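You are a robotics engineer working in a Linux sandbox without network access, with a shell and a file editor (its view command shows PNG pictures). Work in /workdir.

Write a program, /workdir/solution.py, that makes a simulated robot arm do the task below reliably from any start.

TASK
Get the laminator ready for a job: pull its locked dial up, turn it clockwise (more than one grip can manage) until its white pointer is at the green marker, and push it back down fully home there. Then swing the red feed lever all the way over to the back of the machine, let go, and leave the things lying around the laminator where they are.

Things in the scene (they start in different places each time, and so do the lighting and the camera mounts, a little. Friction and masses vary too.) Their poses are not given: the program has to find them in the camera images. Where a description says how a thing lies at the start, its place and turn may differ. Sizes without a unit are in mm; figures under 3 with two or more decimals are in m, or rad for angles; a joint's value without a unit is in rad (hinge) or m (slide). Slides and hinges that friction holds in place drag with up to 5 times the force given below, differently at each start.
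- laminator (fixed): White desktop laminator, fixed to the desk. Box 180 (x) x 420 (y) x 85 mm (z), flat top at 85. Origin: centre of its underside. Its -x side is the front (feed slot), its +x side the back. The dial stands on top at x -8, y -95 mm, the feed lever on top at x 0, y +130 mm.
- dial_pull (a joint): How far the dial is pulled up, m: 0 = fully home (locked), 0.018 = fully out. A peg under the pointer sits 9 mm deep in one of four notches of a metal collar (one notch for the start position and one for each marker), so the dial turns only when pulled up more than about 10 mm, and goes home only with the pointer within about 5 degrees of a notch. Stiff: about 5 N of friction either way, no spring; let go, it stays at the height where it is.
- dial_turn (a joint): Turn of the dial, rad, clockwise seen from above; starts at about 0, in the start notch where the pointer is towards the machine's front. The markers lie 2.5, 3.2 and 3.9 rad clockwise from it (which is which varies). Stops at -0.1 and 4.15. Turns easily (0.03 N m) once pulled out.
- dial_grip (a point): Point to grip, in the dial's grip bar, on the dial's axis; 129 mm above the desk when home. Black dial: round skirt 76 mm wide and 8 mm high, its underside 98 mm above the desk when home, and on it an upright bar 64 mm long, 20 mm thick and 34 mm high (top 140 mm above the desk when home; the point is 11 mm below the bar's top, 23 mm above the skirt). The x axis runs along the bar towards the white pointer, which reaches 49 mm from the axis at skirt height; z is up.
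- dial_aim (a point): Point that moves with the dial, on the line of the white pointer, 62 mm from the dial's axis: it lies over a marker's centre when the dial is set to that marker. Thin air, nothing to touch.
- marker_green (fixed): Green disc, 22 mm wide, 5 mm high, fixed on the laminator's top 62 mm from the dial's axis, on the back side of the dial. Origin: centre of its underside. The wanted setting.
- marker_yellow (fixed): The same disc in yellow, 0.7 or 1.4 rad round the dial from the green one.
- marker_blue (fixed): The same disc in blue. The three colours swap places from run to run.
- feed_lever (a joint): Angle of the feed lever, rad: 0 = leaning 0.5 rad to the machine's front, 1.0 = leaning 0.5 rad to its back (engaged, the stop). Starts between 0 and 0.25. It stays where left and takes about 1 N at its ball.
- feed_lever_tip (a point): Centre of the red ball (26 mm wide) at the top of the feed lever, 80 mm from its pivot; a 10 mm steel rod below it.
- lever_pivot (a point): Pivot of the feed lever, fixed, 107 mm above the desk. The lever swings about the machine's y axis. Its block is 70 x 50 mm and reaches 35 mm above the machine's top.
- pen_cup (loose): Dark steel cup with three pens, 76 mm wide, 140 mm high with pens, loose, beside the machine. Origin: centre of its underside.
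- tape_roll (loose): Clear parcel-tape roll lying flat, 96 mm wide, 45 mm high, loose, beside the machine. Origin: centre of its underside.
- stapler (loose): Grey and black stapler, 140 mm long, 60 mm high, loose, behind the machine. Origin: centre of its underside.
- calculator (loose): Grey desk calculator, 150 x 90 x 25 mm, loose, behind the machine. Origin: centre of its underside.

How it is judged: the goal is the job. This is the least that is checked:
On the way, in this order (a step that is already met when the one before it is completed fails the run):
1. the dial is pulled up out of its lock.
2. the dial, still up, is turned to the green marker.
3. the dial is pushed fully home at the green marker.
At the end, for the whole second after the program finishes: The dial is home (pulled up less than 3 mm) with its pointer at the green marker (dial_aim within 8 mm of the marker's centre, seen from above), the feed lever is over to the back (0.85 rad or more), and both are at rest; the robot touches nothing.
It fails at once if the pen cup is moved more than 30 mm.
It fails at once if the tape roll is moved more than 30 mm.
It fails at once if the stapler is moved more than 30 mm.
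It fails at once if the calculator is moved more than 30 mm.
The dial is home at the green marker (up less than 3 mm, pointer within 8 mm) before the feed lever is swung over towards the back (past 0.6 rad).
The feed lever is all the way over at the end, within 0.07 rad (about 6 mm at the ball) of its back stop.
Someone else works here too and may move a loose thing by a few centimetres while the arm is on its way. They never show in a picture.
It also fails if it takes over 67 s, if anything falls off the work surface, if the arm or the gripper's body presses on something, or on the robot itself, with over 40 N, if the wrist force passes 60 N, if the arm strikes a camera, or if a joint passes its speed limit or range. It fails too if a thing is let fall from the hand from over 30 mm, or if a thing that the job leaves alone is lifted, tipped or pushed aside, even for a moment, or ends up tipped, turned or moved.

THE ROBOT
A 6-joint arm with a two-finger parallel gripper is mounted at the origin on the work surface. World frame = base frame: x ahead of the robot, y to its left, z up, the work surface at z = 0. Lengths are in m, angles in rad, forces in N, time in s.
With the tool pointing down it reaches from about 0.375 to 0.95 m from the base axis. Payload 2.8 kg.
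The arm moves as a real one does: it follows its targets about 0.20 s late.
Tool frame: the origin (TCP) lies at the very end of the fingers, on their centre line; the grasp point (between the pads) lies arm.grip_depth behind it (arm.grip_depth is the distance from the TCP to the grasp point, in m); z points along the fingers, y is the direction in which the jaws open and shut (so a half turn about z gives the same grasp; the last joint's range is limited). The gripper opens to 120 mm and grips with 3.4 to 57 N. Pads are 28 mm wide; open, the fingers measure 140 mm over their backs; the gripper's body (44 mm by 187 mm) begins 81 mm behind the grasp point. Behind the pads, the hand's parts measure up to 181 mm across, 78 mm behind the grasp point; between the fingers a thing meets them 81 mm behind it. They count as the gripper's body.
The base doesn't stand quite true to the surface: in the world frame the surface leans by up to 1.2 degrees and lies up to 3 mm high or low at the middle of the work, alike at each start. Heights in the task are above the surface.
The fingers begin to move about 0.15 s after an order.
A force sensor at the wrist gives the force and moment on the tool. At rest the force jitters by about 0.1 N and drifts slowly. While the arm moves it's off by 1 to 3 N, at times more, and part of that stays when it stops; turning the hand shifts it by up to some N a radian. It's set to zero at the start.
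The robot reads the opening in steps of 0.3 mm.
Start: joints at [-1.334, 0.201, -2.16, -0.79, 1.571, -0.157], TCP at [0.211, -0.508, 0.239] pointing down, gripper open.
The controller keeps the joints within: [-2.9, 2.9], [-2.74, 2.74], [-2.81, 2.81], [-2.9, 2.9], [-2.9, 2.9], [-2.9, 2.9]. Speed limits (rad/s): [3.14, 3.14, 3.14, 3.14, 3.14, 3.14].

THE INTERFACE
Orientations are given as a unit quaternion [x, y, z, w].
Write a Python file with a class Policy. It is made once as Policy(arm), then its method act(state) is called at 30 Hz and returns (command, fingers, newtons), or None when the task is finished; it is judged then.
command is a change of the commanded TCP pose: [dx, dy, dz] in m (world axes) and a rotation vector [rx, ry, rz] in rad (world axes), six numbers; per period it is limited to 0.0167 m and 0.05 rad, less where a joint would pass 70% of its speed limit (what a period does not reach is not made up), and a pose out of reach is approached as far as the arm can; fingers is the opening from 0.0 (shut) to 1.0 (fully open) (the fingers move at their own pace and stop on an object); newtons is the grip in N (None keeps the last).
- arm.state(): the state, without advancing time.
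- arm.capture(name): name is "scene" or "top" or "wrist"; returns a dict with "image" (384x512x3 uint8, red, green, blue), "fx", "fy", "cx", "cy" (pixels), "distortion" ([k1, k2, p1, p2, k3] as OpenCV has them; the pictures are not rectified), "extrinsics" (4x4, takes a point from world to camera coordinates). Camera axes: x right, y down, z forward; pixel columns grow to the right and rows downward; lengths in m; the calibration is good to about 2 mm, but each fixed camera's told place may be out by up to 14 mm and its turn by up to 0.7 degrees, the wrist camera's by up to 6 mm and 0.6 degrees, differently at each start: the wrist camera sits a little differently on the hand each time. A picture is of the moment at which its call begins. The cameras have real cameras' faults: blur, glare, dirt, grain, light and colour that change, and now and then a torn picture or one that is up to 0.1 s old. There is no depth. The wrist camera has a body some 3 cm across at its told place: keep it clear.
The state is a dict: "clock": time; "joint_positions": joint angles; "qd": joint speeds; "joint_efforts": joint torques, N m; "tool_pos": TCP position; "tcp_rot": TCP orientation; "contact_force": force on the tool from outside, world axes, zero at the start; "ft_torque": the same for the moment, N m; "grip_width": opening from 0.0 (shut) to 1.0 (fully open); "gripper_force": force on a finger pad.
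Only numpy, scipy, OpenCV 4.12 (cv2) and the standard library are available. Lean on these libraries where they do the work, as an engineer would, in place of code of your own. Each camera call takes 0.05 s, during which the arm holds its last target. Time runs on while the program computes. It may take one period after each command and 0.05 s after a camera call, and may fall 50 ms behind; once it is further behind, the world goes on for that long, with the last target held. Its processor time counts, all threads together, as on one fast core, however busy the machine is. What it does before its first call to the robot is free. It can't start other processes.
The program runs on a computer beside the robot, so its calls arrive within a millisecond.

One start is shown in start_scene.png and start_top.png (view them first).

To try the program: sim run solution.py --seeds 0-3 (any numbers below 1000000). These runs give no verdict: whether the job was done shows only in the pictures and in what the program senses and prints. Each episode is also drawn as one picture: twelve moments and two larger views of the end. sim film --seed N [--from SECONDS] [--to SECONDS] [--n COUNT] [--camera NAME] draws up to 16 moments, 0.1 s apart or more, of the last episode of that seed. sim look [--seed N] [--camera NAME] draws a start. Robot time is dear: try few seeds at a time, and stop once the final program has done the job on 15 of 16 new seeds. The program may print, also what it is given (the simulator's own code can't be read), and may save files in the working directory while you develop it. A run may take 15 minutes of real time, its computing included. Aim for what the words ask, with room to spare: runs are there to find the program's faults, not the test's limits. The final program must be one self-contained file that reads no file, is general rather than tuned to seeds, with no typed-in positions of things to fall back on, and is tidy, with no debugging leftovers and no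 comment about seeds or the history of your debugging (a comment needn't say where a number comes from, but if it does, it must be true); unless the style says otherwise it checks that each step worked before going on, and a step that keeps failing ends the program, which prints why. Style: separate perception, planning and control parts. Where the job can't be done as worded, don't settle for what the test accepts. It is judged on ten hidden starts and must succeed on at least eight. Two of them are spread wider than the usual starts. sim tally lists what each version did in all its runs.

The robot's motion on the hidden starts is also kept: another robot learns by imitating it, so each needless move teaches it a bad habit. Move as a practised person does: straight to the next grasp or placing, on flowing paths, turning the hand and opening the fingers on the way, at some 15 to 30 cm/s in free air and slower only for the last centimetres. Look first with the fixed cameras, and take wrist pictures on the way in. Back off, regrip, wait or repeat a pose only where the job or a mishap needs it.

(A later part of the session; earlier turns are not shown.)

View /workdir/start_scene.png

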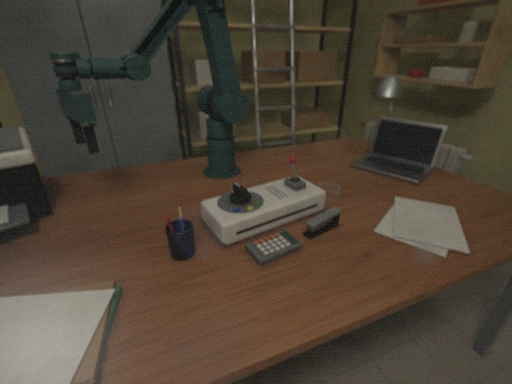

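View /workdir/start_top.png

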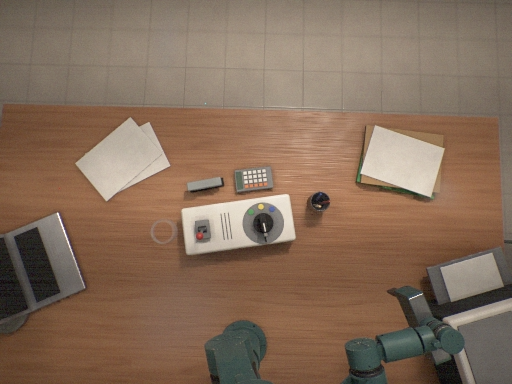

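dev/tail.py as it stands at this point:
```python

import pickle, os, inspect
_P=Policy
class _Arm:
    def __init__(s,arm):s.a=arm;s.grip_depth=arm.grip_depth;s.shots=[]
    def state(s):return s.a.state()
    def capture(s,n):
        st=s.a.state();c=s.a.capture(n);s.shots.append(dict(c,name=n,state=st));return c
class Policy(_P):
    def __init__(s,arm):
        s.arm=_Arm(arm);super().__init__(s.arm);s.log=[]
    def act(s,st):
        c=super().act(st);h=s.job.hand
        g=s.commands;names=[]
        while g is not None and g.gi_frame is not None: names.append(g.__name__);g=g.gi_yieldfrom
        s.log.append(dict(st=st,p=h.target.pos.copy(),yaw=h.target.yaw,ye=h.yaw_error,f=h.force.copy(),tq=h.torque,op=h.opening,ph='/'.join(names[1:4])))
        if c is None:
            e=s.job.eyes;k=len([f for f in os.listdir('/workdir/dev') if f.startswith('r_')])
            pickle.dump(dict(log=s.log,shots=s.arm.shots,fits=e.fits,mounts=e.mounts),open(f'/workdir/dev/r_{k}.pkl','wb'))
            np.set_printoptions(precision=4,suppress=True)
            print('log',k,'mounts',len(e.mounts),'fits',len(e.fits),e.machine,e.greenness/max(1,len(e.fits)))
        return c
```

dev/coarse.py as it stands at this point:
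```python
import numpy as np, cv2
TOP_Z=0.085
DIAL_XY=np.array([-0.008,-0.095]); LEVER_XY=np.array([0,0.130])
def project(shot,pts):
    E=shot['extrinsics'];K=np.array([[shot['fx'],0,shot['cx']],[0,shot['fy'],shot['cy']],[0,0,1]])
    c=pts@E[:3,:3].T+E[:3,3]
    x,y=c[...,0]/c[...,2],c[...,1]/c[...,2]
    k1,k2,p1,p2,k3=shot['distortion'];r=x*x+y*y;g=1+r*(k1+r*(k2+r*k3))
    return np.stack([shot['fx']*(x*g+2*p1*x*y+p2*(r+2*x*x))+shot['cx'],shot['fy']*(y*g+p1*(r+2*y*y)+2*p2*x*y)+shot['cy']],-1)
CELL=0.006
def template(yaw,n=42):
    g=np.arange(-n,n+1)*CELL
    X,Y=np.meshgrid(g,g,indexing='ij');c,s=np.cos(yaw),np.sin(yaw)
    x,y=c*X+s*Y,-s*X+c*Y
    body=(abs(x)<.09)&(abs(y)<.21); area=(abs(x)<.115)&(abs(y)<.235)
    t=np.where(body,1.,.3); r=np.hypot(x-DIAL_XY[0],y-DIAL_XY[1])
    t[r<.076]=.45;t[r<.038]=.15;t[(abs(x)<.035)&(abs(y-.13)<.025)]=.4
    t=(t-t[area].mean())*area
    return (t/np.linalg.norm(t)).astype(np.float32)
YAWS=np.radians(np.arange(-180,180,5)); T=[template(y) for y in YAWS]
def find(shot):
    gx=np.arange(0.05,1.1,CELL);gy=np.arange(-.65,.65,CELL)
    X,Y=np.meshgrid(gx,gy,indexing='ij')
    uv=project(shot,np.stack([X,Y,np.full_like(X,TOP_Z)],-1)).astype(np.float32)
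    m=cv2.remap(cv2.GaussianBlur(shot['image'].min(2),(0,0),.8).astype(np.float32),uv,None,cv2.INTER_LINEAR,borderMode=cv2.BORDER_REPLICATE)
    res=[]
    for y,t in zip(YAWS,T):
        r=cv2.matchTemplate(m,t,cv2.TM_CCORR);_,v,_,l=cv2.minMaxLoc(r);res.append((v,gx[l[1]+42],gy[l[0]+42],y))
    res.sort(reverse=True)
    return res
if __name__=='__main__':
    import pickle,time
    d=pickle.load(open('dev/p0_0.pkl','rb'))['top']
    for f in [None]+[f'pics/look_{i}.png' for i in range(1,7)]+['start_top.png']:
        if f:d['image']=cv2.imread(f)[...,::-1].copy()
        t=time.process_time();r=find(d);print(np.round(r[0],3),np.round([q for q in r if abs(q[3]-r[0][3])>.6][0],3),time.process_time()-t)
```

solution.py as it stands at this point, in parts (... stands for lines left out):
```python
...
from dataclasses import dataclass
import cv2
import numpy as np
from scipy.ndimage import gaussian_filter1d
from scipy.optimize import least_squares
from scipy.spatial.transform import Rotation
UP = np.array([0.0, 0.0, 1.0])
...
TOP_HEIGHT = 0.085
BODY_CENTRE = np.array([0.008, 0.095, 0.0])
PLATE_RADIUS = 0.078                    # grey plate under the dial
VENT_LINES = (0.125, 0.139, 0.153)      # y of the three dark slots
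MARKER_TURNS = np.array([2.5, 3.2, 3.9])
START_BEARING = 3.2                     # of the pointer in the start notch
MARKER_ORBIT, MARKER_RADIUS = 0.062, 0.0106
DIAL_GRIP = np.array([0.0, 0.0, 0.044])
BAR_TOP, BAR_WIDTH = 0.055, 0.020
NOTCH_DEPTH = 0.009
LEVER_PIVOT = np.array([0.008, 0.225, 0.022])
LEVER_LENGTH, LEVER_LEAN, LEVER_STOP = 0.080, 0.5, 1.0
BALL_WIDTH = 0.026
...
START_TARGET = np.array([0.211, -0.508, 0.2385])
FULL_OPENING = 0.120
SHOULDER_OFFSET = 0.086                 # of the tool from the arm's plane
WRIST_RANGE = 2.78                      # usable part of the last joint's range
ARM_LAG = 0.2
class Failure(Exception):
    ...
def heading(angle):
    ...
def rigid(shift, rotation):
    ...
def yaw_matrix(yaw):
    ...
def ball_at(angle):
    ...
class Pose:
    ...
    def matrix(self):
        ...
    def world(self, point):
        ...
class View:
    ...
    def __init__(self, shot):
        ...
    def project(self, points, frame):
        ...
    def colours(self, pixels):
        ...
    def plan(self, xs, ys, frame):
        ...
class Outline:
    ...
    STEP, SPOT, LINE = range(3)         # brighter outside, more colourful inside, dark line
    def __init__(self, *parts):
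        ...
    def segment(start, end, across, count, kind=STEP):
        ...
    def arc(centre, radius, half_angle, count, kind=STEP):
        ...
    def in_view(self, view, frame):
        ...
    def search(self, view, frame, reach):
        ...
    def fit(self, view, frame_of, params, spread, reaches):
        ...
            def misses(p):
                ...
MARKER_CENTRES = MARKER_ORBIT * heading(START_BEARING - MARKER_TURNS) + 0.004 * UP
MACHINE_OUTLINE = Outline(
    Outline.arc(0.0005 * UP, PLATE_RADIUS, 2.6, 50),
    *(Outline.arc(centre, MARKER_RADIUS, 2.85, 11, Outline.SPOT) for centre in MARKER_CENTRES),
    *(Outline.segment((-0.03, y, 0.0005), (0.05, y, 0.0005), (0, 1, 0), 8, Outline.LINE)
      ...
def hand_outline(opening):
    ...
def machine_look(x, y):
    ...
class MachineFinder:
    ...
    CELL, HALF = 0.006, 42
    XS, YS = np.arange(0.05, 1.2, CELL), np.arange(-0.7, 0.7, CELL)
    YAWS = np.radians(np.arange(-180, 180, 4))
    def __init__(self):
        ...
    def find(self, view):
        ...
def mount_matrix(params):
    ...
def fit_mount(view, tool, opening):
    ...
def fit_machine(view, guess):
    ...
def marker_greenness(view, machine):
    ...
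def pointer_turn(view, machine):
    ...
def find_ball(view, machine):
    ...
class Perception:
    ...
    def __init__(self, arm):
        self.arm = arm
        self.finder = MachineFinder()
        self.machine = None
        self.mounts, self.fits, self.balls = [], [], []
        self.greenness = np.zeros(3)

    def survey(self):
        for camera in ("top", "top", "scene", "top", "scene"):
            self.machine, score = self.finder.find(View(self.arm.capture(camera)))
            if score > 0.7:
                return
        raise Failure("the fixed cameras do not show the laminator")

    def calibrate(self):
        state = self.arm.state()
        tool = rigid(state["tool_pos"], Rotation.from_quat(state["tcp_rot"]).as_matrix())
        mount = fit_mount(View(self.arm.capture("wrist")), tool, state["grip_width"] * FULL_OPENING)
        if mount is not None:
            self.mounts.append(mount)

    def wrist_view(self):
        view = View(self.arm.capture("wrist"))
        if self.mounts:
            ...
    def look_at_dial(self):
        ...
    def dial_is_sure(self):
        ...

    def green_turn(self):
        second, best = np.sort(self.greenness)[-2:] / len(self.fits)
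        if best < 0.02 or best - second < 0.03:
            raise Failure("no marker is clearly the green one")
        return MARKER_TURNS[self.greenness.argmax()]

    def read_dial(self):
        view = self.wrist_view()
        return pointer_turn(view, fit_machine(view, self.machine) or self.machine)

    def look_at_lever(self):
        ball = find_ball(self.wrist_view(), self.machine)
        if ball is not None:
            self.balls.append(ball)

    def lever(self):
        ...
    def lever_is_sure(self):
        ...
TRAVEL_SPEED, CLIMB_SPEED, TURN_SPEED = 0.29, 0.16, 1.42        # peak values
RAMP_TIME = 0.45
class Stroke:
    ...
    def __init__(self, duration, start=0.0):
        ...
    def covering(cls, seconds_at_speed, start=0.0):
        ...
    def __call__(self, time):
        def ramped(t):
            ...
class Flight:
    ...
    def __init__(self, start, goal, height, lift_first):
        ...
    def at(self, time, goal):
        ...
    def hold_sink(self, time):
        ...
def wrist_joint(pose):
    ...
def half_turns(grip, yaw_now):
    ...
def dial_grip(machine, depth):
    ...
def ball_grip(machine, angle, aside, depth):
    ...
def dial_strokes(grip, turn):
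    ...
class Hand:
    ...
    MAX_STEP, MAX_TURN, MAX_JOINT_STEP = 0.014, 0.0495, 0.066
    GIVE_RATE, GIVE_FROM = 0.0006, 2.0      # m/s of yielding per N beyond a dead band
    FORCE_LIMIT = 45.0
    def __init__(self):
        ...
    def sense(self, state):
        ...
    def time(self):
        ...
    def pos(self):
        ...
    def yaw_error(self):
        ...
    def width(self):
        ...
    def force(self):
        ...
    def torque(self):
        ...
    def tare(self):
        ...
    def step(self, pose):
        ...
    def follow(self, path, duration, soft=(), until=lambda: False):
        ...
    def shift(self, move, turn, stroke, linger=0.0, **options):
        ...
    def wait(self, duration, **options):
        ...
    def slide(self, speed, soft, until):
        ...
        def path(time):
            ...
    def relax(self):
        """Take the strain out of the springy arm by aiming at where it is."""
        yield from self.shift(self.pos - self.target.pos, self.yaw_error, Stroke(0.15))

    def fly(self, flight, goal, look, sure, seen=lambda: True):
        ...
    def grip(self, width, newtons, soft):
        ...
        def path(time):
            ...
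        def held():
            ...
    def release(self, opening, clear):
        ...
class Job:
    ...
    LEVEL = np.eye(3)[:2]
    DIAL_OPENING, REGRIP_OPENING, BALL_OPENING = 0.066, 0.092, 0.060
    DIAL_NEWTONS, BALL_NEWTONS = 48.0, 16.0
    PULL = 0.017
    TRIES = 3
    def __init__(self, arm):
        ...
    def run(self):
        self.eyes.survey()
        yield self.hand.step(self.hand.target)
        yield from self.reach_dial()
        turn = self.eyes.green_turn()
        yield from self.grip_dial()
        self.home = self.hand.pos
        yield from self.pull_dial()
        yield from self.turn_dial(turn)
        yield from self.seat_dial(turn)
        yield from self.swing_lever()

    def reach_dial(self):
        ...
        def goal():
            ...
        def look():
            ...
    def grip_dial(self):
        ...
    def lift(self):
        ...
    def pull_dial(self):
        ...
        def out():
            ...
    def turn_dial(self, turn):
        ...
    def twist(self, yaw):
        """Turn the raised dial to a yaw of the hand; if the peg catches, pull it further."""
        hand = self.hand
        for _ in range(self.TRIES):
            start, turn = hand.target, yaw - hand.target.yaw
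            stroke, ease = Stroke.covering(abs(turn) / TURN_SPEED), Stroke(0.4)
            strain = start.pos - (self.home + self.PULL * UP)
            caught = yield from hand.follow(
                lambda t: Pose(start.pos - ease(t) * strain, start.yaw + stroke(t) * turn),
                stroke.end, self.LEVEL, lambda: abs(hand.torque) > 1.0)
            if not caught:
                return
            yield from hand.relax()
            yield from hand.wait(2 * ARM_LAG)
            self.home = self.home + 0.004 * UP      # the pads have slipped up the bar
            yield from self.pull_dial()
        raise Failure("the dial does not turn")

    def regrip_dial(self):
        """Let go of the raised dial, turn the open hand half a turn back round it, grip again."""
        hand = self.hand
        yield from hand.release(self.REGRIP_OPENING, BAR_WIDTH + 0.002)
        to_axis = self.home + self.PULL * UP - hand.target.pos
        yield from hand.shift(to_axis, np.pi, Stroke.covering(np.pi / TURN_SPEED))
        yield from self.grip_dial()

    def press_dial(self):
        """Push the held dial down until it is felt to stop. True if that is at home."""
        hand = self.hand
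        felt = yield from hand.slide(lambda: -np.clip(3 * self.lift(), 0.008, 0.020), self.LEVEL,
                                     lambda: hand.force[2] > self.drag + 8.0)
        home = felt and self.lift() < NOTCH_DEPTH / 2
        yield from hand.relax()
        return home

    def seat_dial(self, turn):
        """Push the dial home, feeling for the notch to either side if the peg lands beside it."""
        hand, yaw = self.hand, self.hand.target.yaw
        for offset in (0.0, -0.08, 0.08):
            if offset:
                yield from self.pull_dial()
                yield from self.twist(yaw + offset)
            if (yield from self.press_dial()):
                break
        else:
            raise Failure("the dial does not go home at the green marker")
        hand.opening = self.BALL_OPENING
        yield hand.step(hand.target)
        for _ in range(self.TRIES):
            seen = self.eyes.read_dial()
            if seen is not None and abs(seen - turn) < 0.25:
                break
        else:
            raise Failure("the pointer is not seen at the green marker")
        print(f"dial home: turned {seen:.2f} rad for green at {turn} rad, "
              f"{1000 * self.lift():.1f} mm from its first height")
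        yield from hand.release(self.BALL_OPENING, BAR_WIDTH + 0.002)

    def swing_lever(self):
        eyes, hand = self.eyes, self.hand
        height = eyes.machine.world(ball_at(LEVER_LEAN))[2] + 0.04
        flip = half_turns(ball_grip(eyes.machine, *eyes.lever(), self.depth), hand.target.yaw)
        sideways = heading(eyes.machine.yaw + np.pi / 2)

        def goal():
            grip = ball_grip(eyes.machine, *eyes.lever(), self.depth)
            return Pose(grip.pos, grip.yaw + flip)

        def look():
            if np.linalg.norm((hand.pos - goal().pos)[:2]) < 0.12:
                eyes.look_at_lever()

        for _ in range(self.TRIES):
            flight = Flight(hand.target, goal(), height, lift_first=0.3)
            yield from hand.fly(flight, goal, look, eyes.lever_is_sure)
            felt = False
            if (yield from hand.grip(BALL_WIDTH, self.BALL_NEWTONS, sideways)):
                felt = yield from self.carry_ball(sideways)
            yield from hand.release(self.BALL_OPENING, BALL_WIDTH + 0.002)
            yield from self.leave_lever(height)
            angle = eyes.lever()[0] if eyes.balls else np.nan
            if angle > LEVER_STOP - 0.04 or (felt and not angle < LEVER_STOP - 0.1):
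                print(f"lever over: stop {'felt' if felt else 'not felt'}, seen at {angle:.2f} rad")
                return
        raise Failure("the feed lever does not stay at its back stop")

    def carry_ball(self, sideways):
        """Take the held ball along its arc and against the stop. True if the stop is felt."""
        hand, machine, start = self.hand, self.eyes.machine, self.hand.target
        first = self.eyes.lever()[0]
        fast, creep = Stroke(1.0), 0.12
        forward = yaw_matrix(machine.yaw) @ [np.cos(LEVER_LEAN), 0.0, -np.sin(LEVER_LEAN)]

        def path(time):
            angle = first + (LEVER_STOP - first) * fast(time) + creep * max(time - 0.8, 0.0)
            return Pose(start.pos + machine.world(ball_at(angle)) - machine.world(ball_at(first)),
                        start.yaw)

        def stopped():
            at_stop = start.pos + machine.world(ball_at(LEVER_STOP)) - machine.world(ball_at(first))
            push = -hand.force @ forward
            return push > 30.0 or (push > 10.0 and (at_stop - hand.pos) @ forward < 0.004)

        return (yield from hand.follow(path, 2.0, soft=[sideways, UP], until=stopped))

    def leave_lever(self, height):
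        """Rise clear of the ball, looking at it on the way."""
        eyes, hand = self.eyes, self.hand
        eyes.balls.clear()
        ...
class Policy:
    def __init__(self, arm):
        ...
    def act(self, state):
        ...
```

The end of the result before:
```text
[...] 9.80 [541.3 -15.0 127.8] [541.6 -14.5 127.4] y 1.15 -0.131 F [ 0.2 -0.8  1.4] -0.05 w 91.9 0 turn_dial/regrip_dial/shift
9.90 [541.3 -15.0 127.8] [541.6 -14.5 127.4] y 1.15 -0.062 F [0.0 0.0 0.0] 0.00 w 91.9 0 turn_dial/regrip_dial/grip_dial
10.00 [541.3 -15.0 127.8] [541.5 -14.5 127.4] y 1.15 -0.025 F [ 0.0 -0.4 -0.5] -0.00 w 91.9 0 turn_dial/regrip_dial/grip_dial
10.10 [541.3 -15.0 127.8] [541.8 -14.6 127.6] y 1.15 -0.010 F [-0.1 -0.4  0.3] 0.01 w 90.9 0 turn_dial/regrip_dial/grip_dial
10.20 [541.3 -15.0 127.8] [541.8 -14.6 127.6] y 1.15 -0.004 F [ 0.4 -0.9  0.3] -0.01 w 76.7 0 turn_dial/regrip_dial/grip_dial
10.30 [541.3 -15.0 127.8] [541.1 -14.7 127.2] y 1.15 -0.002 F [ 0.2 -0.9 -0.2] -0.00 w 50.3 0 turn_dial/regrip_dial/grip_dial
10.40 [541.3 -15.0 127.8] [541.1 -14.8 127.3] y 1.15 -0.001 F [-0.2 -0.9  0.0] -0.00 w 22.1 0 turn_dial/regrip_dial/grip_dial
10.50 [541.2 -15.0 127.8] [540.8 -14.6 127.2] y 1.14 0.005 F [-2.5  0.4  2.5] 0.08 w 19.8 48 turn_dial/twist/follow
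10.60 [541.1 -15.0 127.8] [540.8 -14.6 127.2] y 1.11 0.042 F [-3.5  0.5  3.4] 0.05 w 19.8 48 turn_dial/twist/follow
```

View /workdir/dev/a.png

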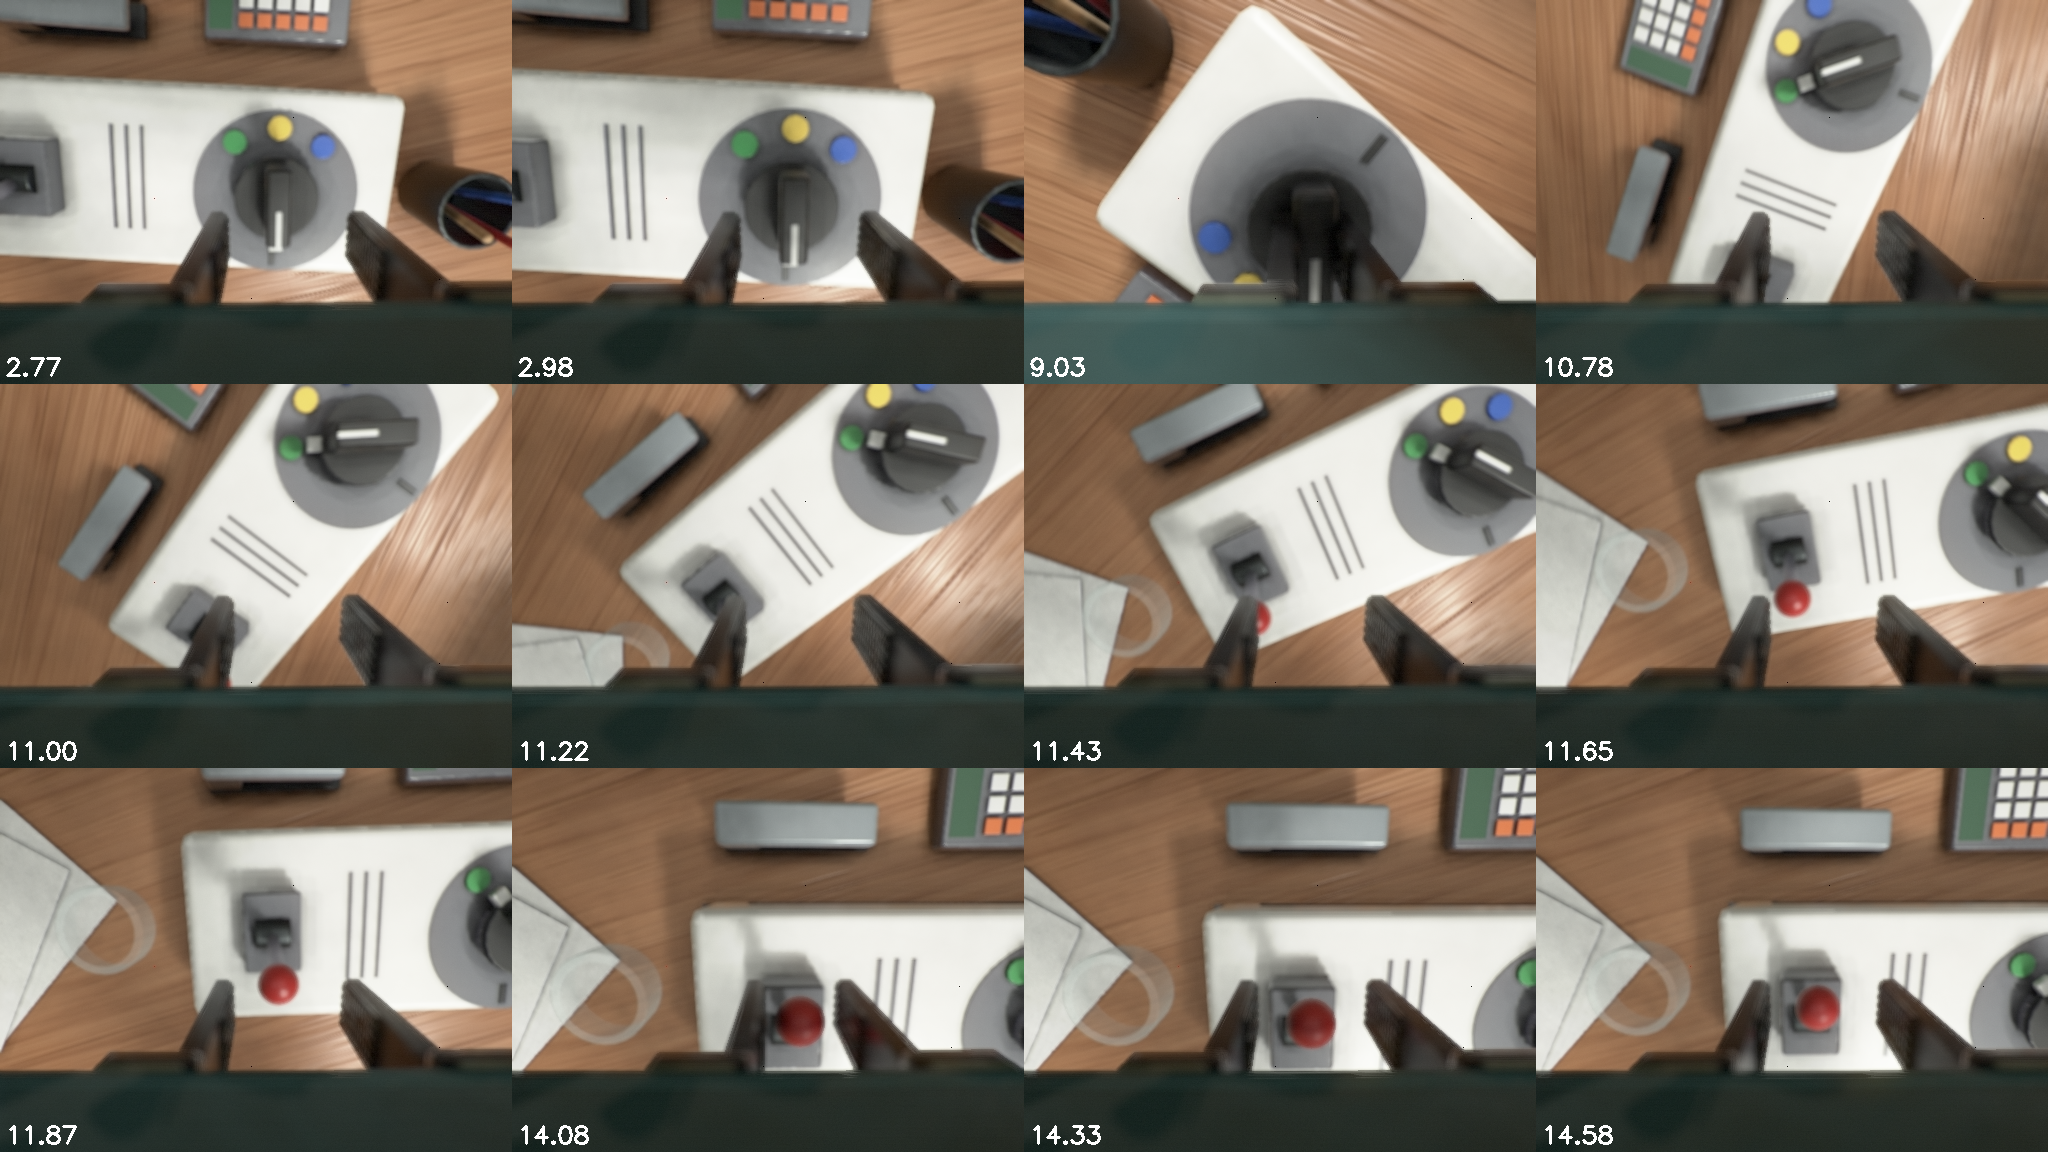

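```bash
cd /workdir; python3 - <<'E'
s=open('solution.py').read()
def rep(a,b):
    global s
    assert s.count(a)==1,a
    s=s.replace(a,b)
def between(a,b,new):
    global s
    i=s.index(a);j=s.index(b,i);s=s[:i]+new+s[j:]
between("    def survey(self)","    def calibrate",'''    def survey(self):
        best = 0.0
        for camera in ("top", "top", "scene", "top"):
            machine, score = self.finder.find(View(self.arm.capture(camera)))
            if score > best:
                self.machine, best = machine, score
            if best > 0.72:
                break
        if best < 0.55:
            raise Failure("the fixed cameras do not show the laminator")

''')
rep("self.mounts, self.fits, self.balls = [], [], []","self.mounts, self.fits, self.turns, self.balls = [], [], [], []")
between("    def read_dial","    def look_at_lever",'''    def look_at_pointer(self):
        view = self.wrist_view()
        fit = fit_machine(view, self.machine)
        turn = fit and pointer_turn(view, fit)
        if turn is not None:
            self.turns.append(turn)

    def pointer_seen_at(self, turn):
        return any(abs(seen - turn) < 0.2 for seen in self.turns)

''')
rep("self.yaw_error, Stroke(0.15))","self.yaw_error, Stroke(0.1),\n                              linger=ARM_LAG)")
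rep("            yield from hand.wait(2 * ARM_LAG)\n","")
rep("abs(hand.torque) > 1.0","abs(hand.torque) > 0.7")
between("    def press_dial","    def swing_lever",'''    def press_dial(self):
        """Push the held dial down until it is felt to stop. True if that is at home."""
        hand = self.hand

        def stopped():
            return hand.force[2] > self.drag + (4.0 if self.lift() < 0.001 else 10.0)

        yield from hand.slide(lambda: -np.clip(3 * self.lift(), 0.007, 0.020), self.LEVEL, stopped)
        home = hand.force[2] > self.drag and self.lift() < NOTCH_DEPTH / 2
        yield from hand.relax()
        return home

    def seat_dial(self):
        """Push the dial home, feeling for the notch to either side if the peg lands beside it."""
        hand, yaw = self.hand, self.hand.target.yaw
        for offset in (0.0, -0.08, 0.08):
            if offset:
                yield from self.pull_dial()
                yield from self.twist(yaw + offset)
            if (yield from self.press_dial()):
                print(f"dial home, {1000 * self.lift():+.1f} mm from its first height")
                yield from hand.release(self.BALL_OPENING, BAR_WIDTH + 0.002)
                return
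        raise Failure("the dial does not go home at the green marker")

    def confirm_pointer(self, turn):
        """The notch has fixed the dial's angle; the pictures tell whether it is the green one."""
        if self.eyes.pointer_seen_at(turn):
            print(f"pointer seen at {self.eyes.turns[-1]:.2f} rad, green marker at {turn} rad")
        elif len(self.eyes.turns) > 1:
            raise Failure("the pointer is not at the green marker")
        else:
            print("pointer not readable; going by the hand's turn and the notch")

''')
rep("self.seat_dial(turn)","self.seat_dial()")
rep("self.swing_lever()","self.swing_lever(turn)")
rep("def swing_lever(self):","def swing_lever(self, turn):")
rep('''            if np.linalg.norm((hand.pos - goal().pos)[:2]) < 0.12:
                eyes.look_at_lever()
''','''            if np.linalg.norm((hand.pos - goal().pos)[:2]) < 0.05:
                eyes.look_at_lever()
            elif self.lift() > 0.04 and not eyes.pointer_seen_at(turn):
                eyes.look_at_pointer()
''')
rep("            felt = False\n","            self.confirm_pointer(turn)\n            felt = False\n")
between("        def stopped():\n            at_stop","        return (yield from hand.follow(path, 2.0",'''        def stopped():
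            push = -hand.force @ forward
            return push > 30.0 or (push > 10.0 and hand.time > began + fast.end + 0.1)

''')
rep("        first = self.eyes.lever()[0]\n","        first, began = self.eyes.lever()[0], hand.time\n")
open('solution.py','w').write(s)
s=open('dev/tail.py').read()
s=s.replace("e.machine,","e.machine,'drag %.1f'%s.job.drag,")
open('dev/tail.py','w').write(s)
E
mkdir -p dev/L; for s in $(seq 100 129); do for c in top wrist; do f=$(sim look --seed $s --camera $c | awk '{print $2}'); mv $f dev/L/${c}_$s.png; done; done
cat > dev/off2.py <<'E'
import sys,pickle,time,numpy as np,cv2
sys.path.insert(0,'.');import solution as S;from solution import *
np.set_printoptions(precision=1,suppress=True,linewidth=200);cv2.setNumThreads(1)
F=MachineFinder();d=pickle.load(open('dev/p0_0.pkl','rb'));st=d['state'];tool=rigid(st['tool_pos'],Rotation.from_quat(st['tcp_rot']).as_matrix())
of=Outline.fit;last=[0]
def fit(*a):
    r=of(*a);last[0]=r[1];return r
Outline.fit=fit
ims=[]
for s in range(100,130):
    m,sc=F.find(View(dict(d['top'],image=cv2.imread(f'dev/L/top_{s}.png')[...,::-1])))
    w=cv2.imread(f'dev/L/wrist_{s}.png');p=fit_mount(View(dict(d['wrist'],image=w[...,::-1])),tool,.12)
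    print(s,m.pos[:2]*1e3,'%.2f score %.2f'%(m.yaw,sc),None if p is None else p*1e3,'%.2f'%last[0].mean())
    v=View(d['wrist'])
    if p is not None:
        v.extrinsics=mount_matrix(p)@v.extrinsics
        for u in v.project(hand_outline(.12).points,tool):cv2.circle(w,tuple(u.round().astype(int)),1,(0,255,0),-1)
    ims.append(w[180:370,60:])
cv2.imwrite('dev/a.png',np.vstack([np.hstack(ims[i:i+4]) for i in range(0,28,4)]))
E
python3 dev/off2.py
```

View /workdir/dev/a.png

```text
100 [ 610.3 -162.1] -0.49 score 0.88 [-0.4  5.1 -3.7  2.4 -0.3  3.7] 0.96
101 [ 633. -168.] 0.35 score 0.88 [ 0.7  3.6 -5.1 -1.4 -1.4 -5.3] 0.87
102 [ 605.4 -122.2] -0.07 score 0.80 [-0.6 -3.7  0.7 -6.2 -1.  -2.3] 0.87
103 [ 582. -171.] 0.00 score 0.87 [ 2.9  2.7 -2.8 -3.8 -1.1  1.1] 0.90
104 [576. -75.] 0.00 score 0.91 [-1.4  4.4 -4.8  2.4  0.3  0.5] 0.90
105 [514.9   5. ] -0.14 score 0.86 [  5.2   0.   -5.1  -0.6  -2.4 -11.2] 0.86
106 [ 616.4 -113.3] -0.21 score 0.85 [ 1.5  1.3 -5.9  1.6 -6.2 -2. ] 0.89
107 [ 535.3 -105.2] 0.14 score 0.81 [ 1.5  0.9 -1.7  2.9 -2.1 -9.2] 0.90
108 [567. -24.] 0.35 score 0.90 [-0.5  4.2  0.3 -0.1 -0.9  1.7] 0.94
109 [ 558. -159.] 0.00 score 0.85 [ 5.9 -0.3 -5.3  0.  -1.2  6.1] 0.89
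110 [ 558. -165.] 0.00 score 0.89 [ 0.1  6.  -6.1  7.1 -1.1 -3.2] 0.91
111 [504. -81.] 0.00 score 0.89 [ 1.1  3.5 -4.3  4.8 -1.5 -8.5] 0.93
112 [ 574.1 -135.1] -0.28 score 0.87 [ 3.4  0.5 -5.3  0.4 -1.6 -8.5] 0.86
113 [ 586.1 -201.1] -0.28 score 0.84 [ 0.3 -4.8 -5.5 -5.5  2.1  2.3] 0.91
114 [ 558. -261.] 0.00 score 0.91 [ 1.   2.1 -0.4  1.9 -5.7 -3.2] 0.94
115 [564.6 -45.3] 0.07 score 0.86 [ 0.3 -2.9  1.4  0.9 -4.2 -1. ] 0.91
116 [621.3   2. ] 0.42 score 0.84 [-3.  -4.  -4.   0.7 -0.3  4.7] 0.90
117 [490.  -96.5] -0.35 score 0.86 [ 0.3 -3.3  0.9 -4.5 -0.4 -0.4] 0.90
118 [574.9 -38.3] -0.56 score 0.86 [-1.8 -1.7 -1.7 -9.1 -0.8  4.9] 0.90
119 [580.1 -57.5] -0.42 score 0.87 [ 1.3  6.9 -4.9 -2.4  1.   4.3] 0.91
120 [ 478.9 -187. ] -0.14 score 0.80 [-2.8 -0.3 -2.8 -0.9 -0.6  1.9] 0.91
121 [571.9 -68.6] 0.21 score 0.86 [ 3.6 -2.1 -6.8 -0.4 -1.  -5.4] 0.84
122 [ 532.4 -209.3] -0.21 score 0.85 [ 1.   1.8  0.1 -0.1 -1.   1.6] 0.94
123 [ 529.3 -123.2] 0.14 score 0.80 [-0.7  3.  -6.   4.2 -1.4 -5.9] 0.91
124 [657.3 -16. ] 0.42 score 0.87 [ 0.6  5.  -1.2  7.4 -1.6 -6.7] 0.93
125 [562.  -54.5] -0.35 score 0.87 [ 2.5 -0.1 -4.3 -5.7 -2.9 -0.5] 0.89
126 [620.5  -7.5] 0.28 score 0.81 [-2.3  2.5 -3.5  3.3  1.  -3.5] 0.96
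127 [ 516.6 -123.3] 0.07 score 0.83 [ -0.3   2.2  -1.1   0.9 -10.   -4.4] 0.94
128 [ 503.4 -134.2] -0.07 score 0.81 [ 3.6 -3.4 -4.7 -2.3 -1.8  2.8] 0.84
129 [ 595.9 -146.6] 0.21 score 0.84 [-2.4  1.5 -1.  -7.7 -1.  -0.1] 0.93
```

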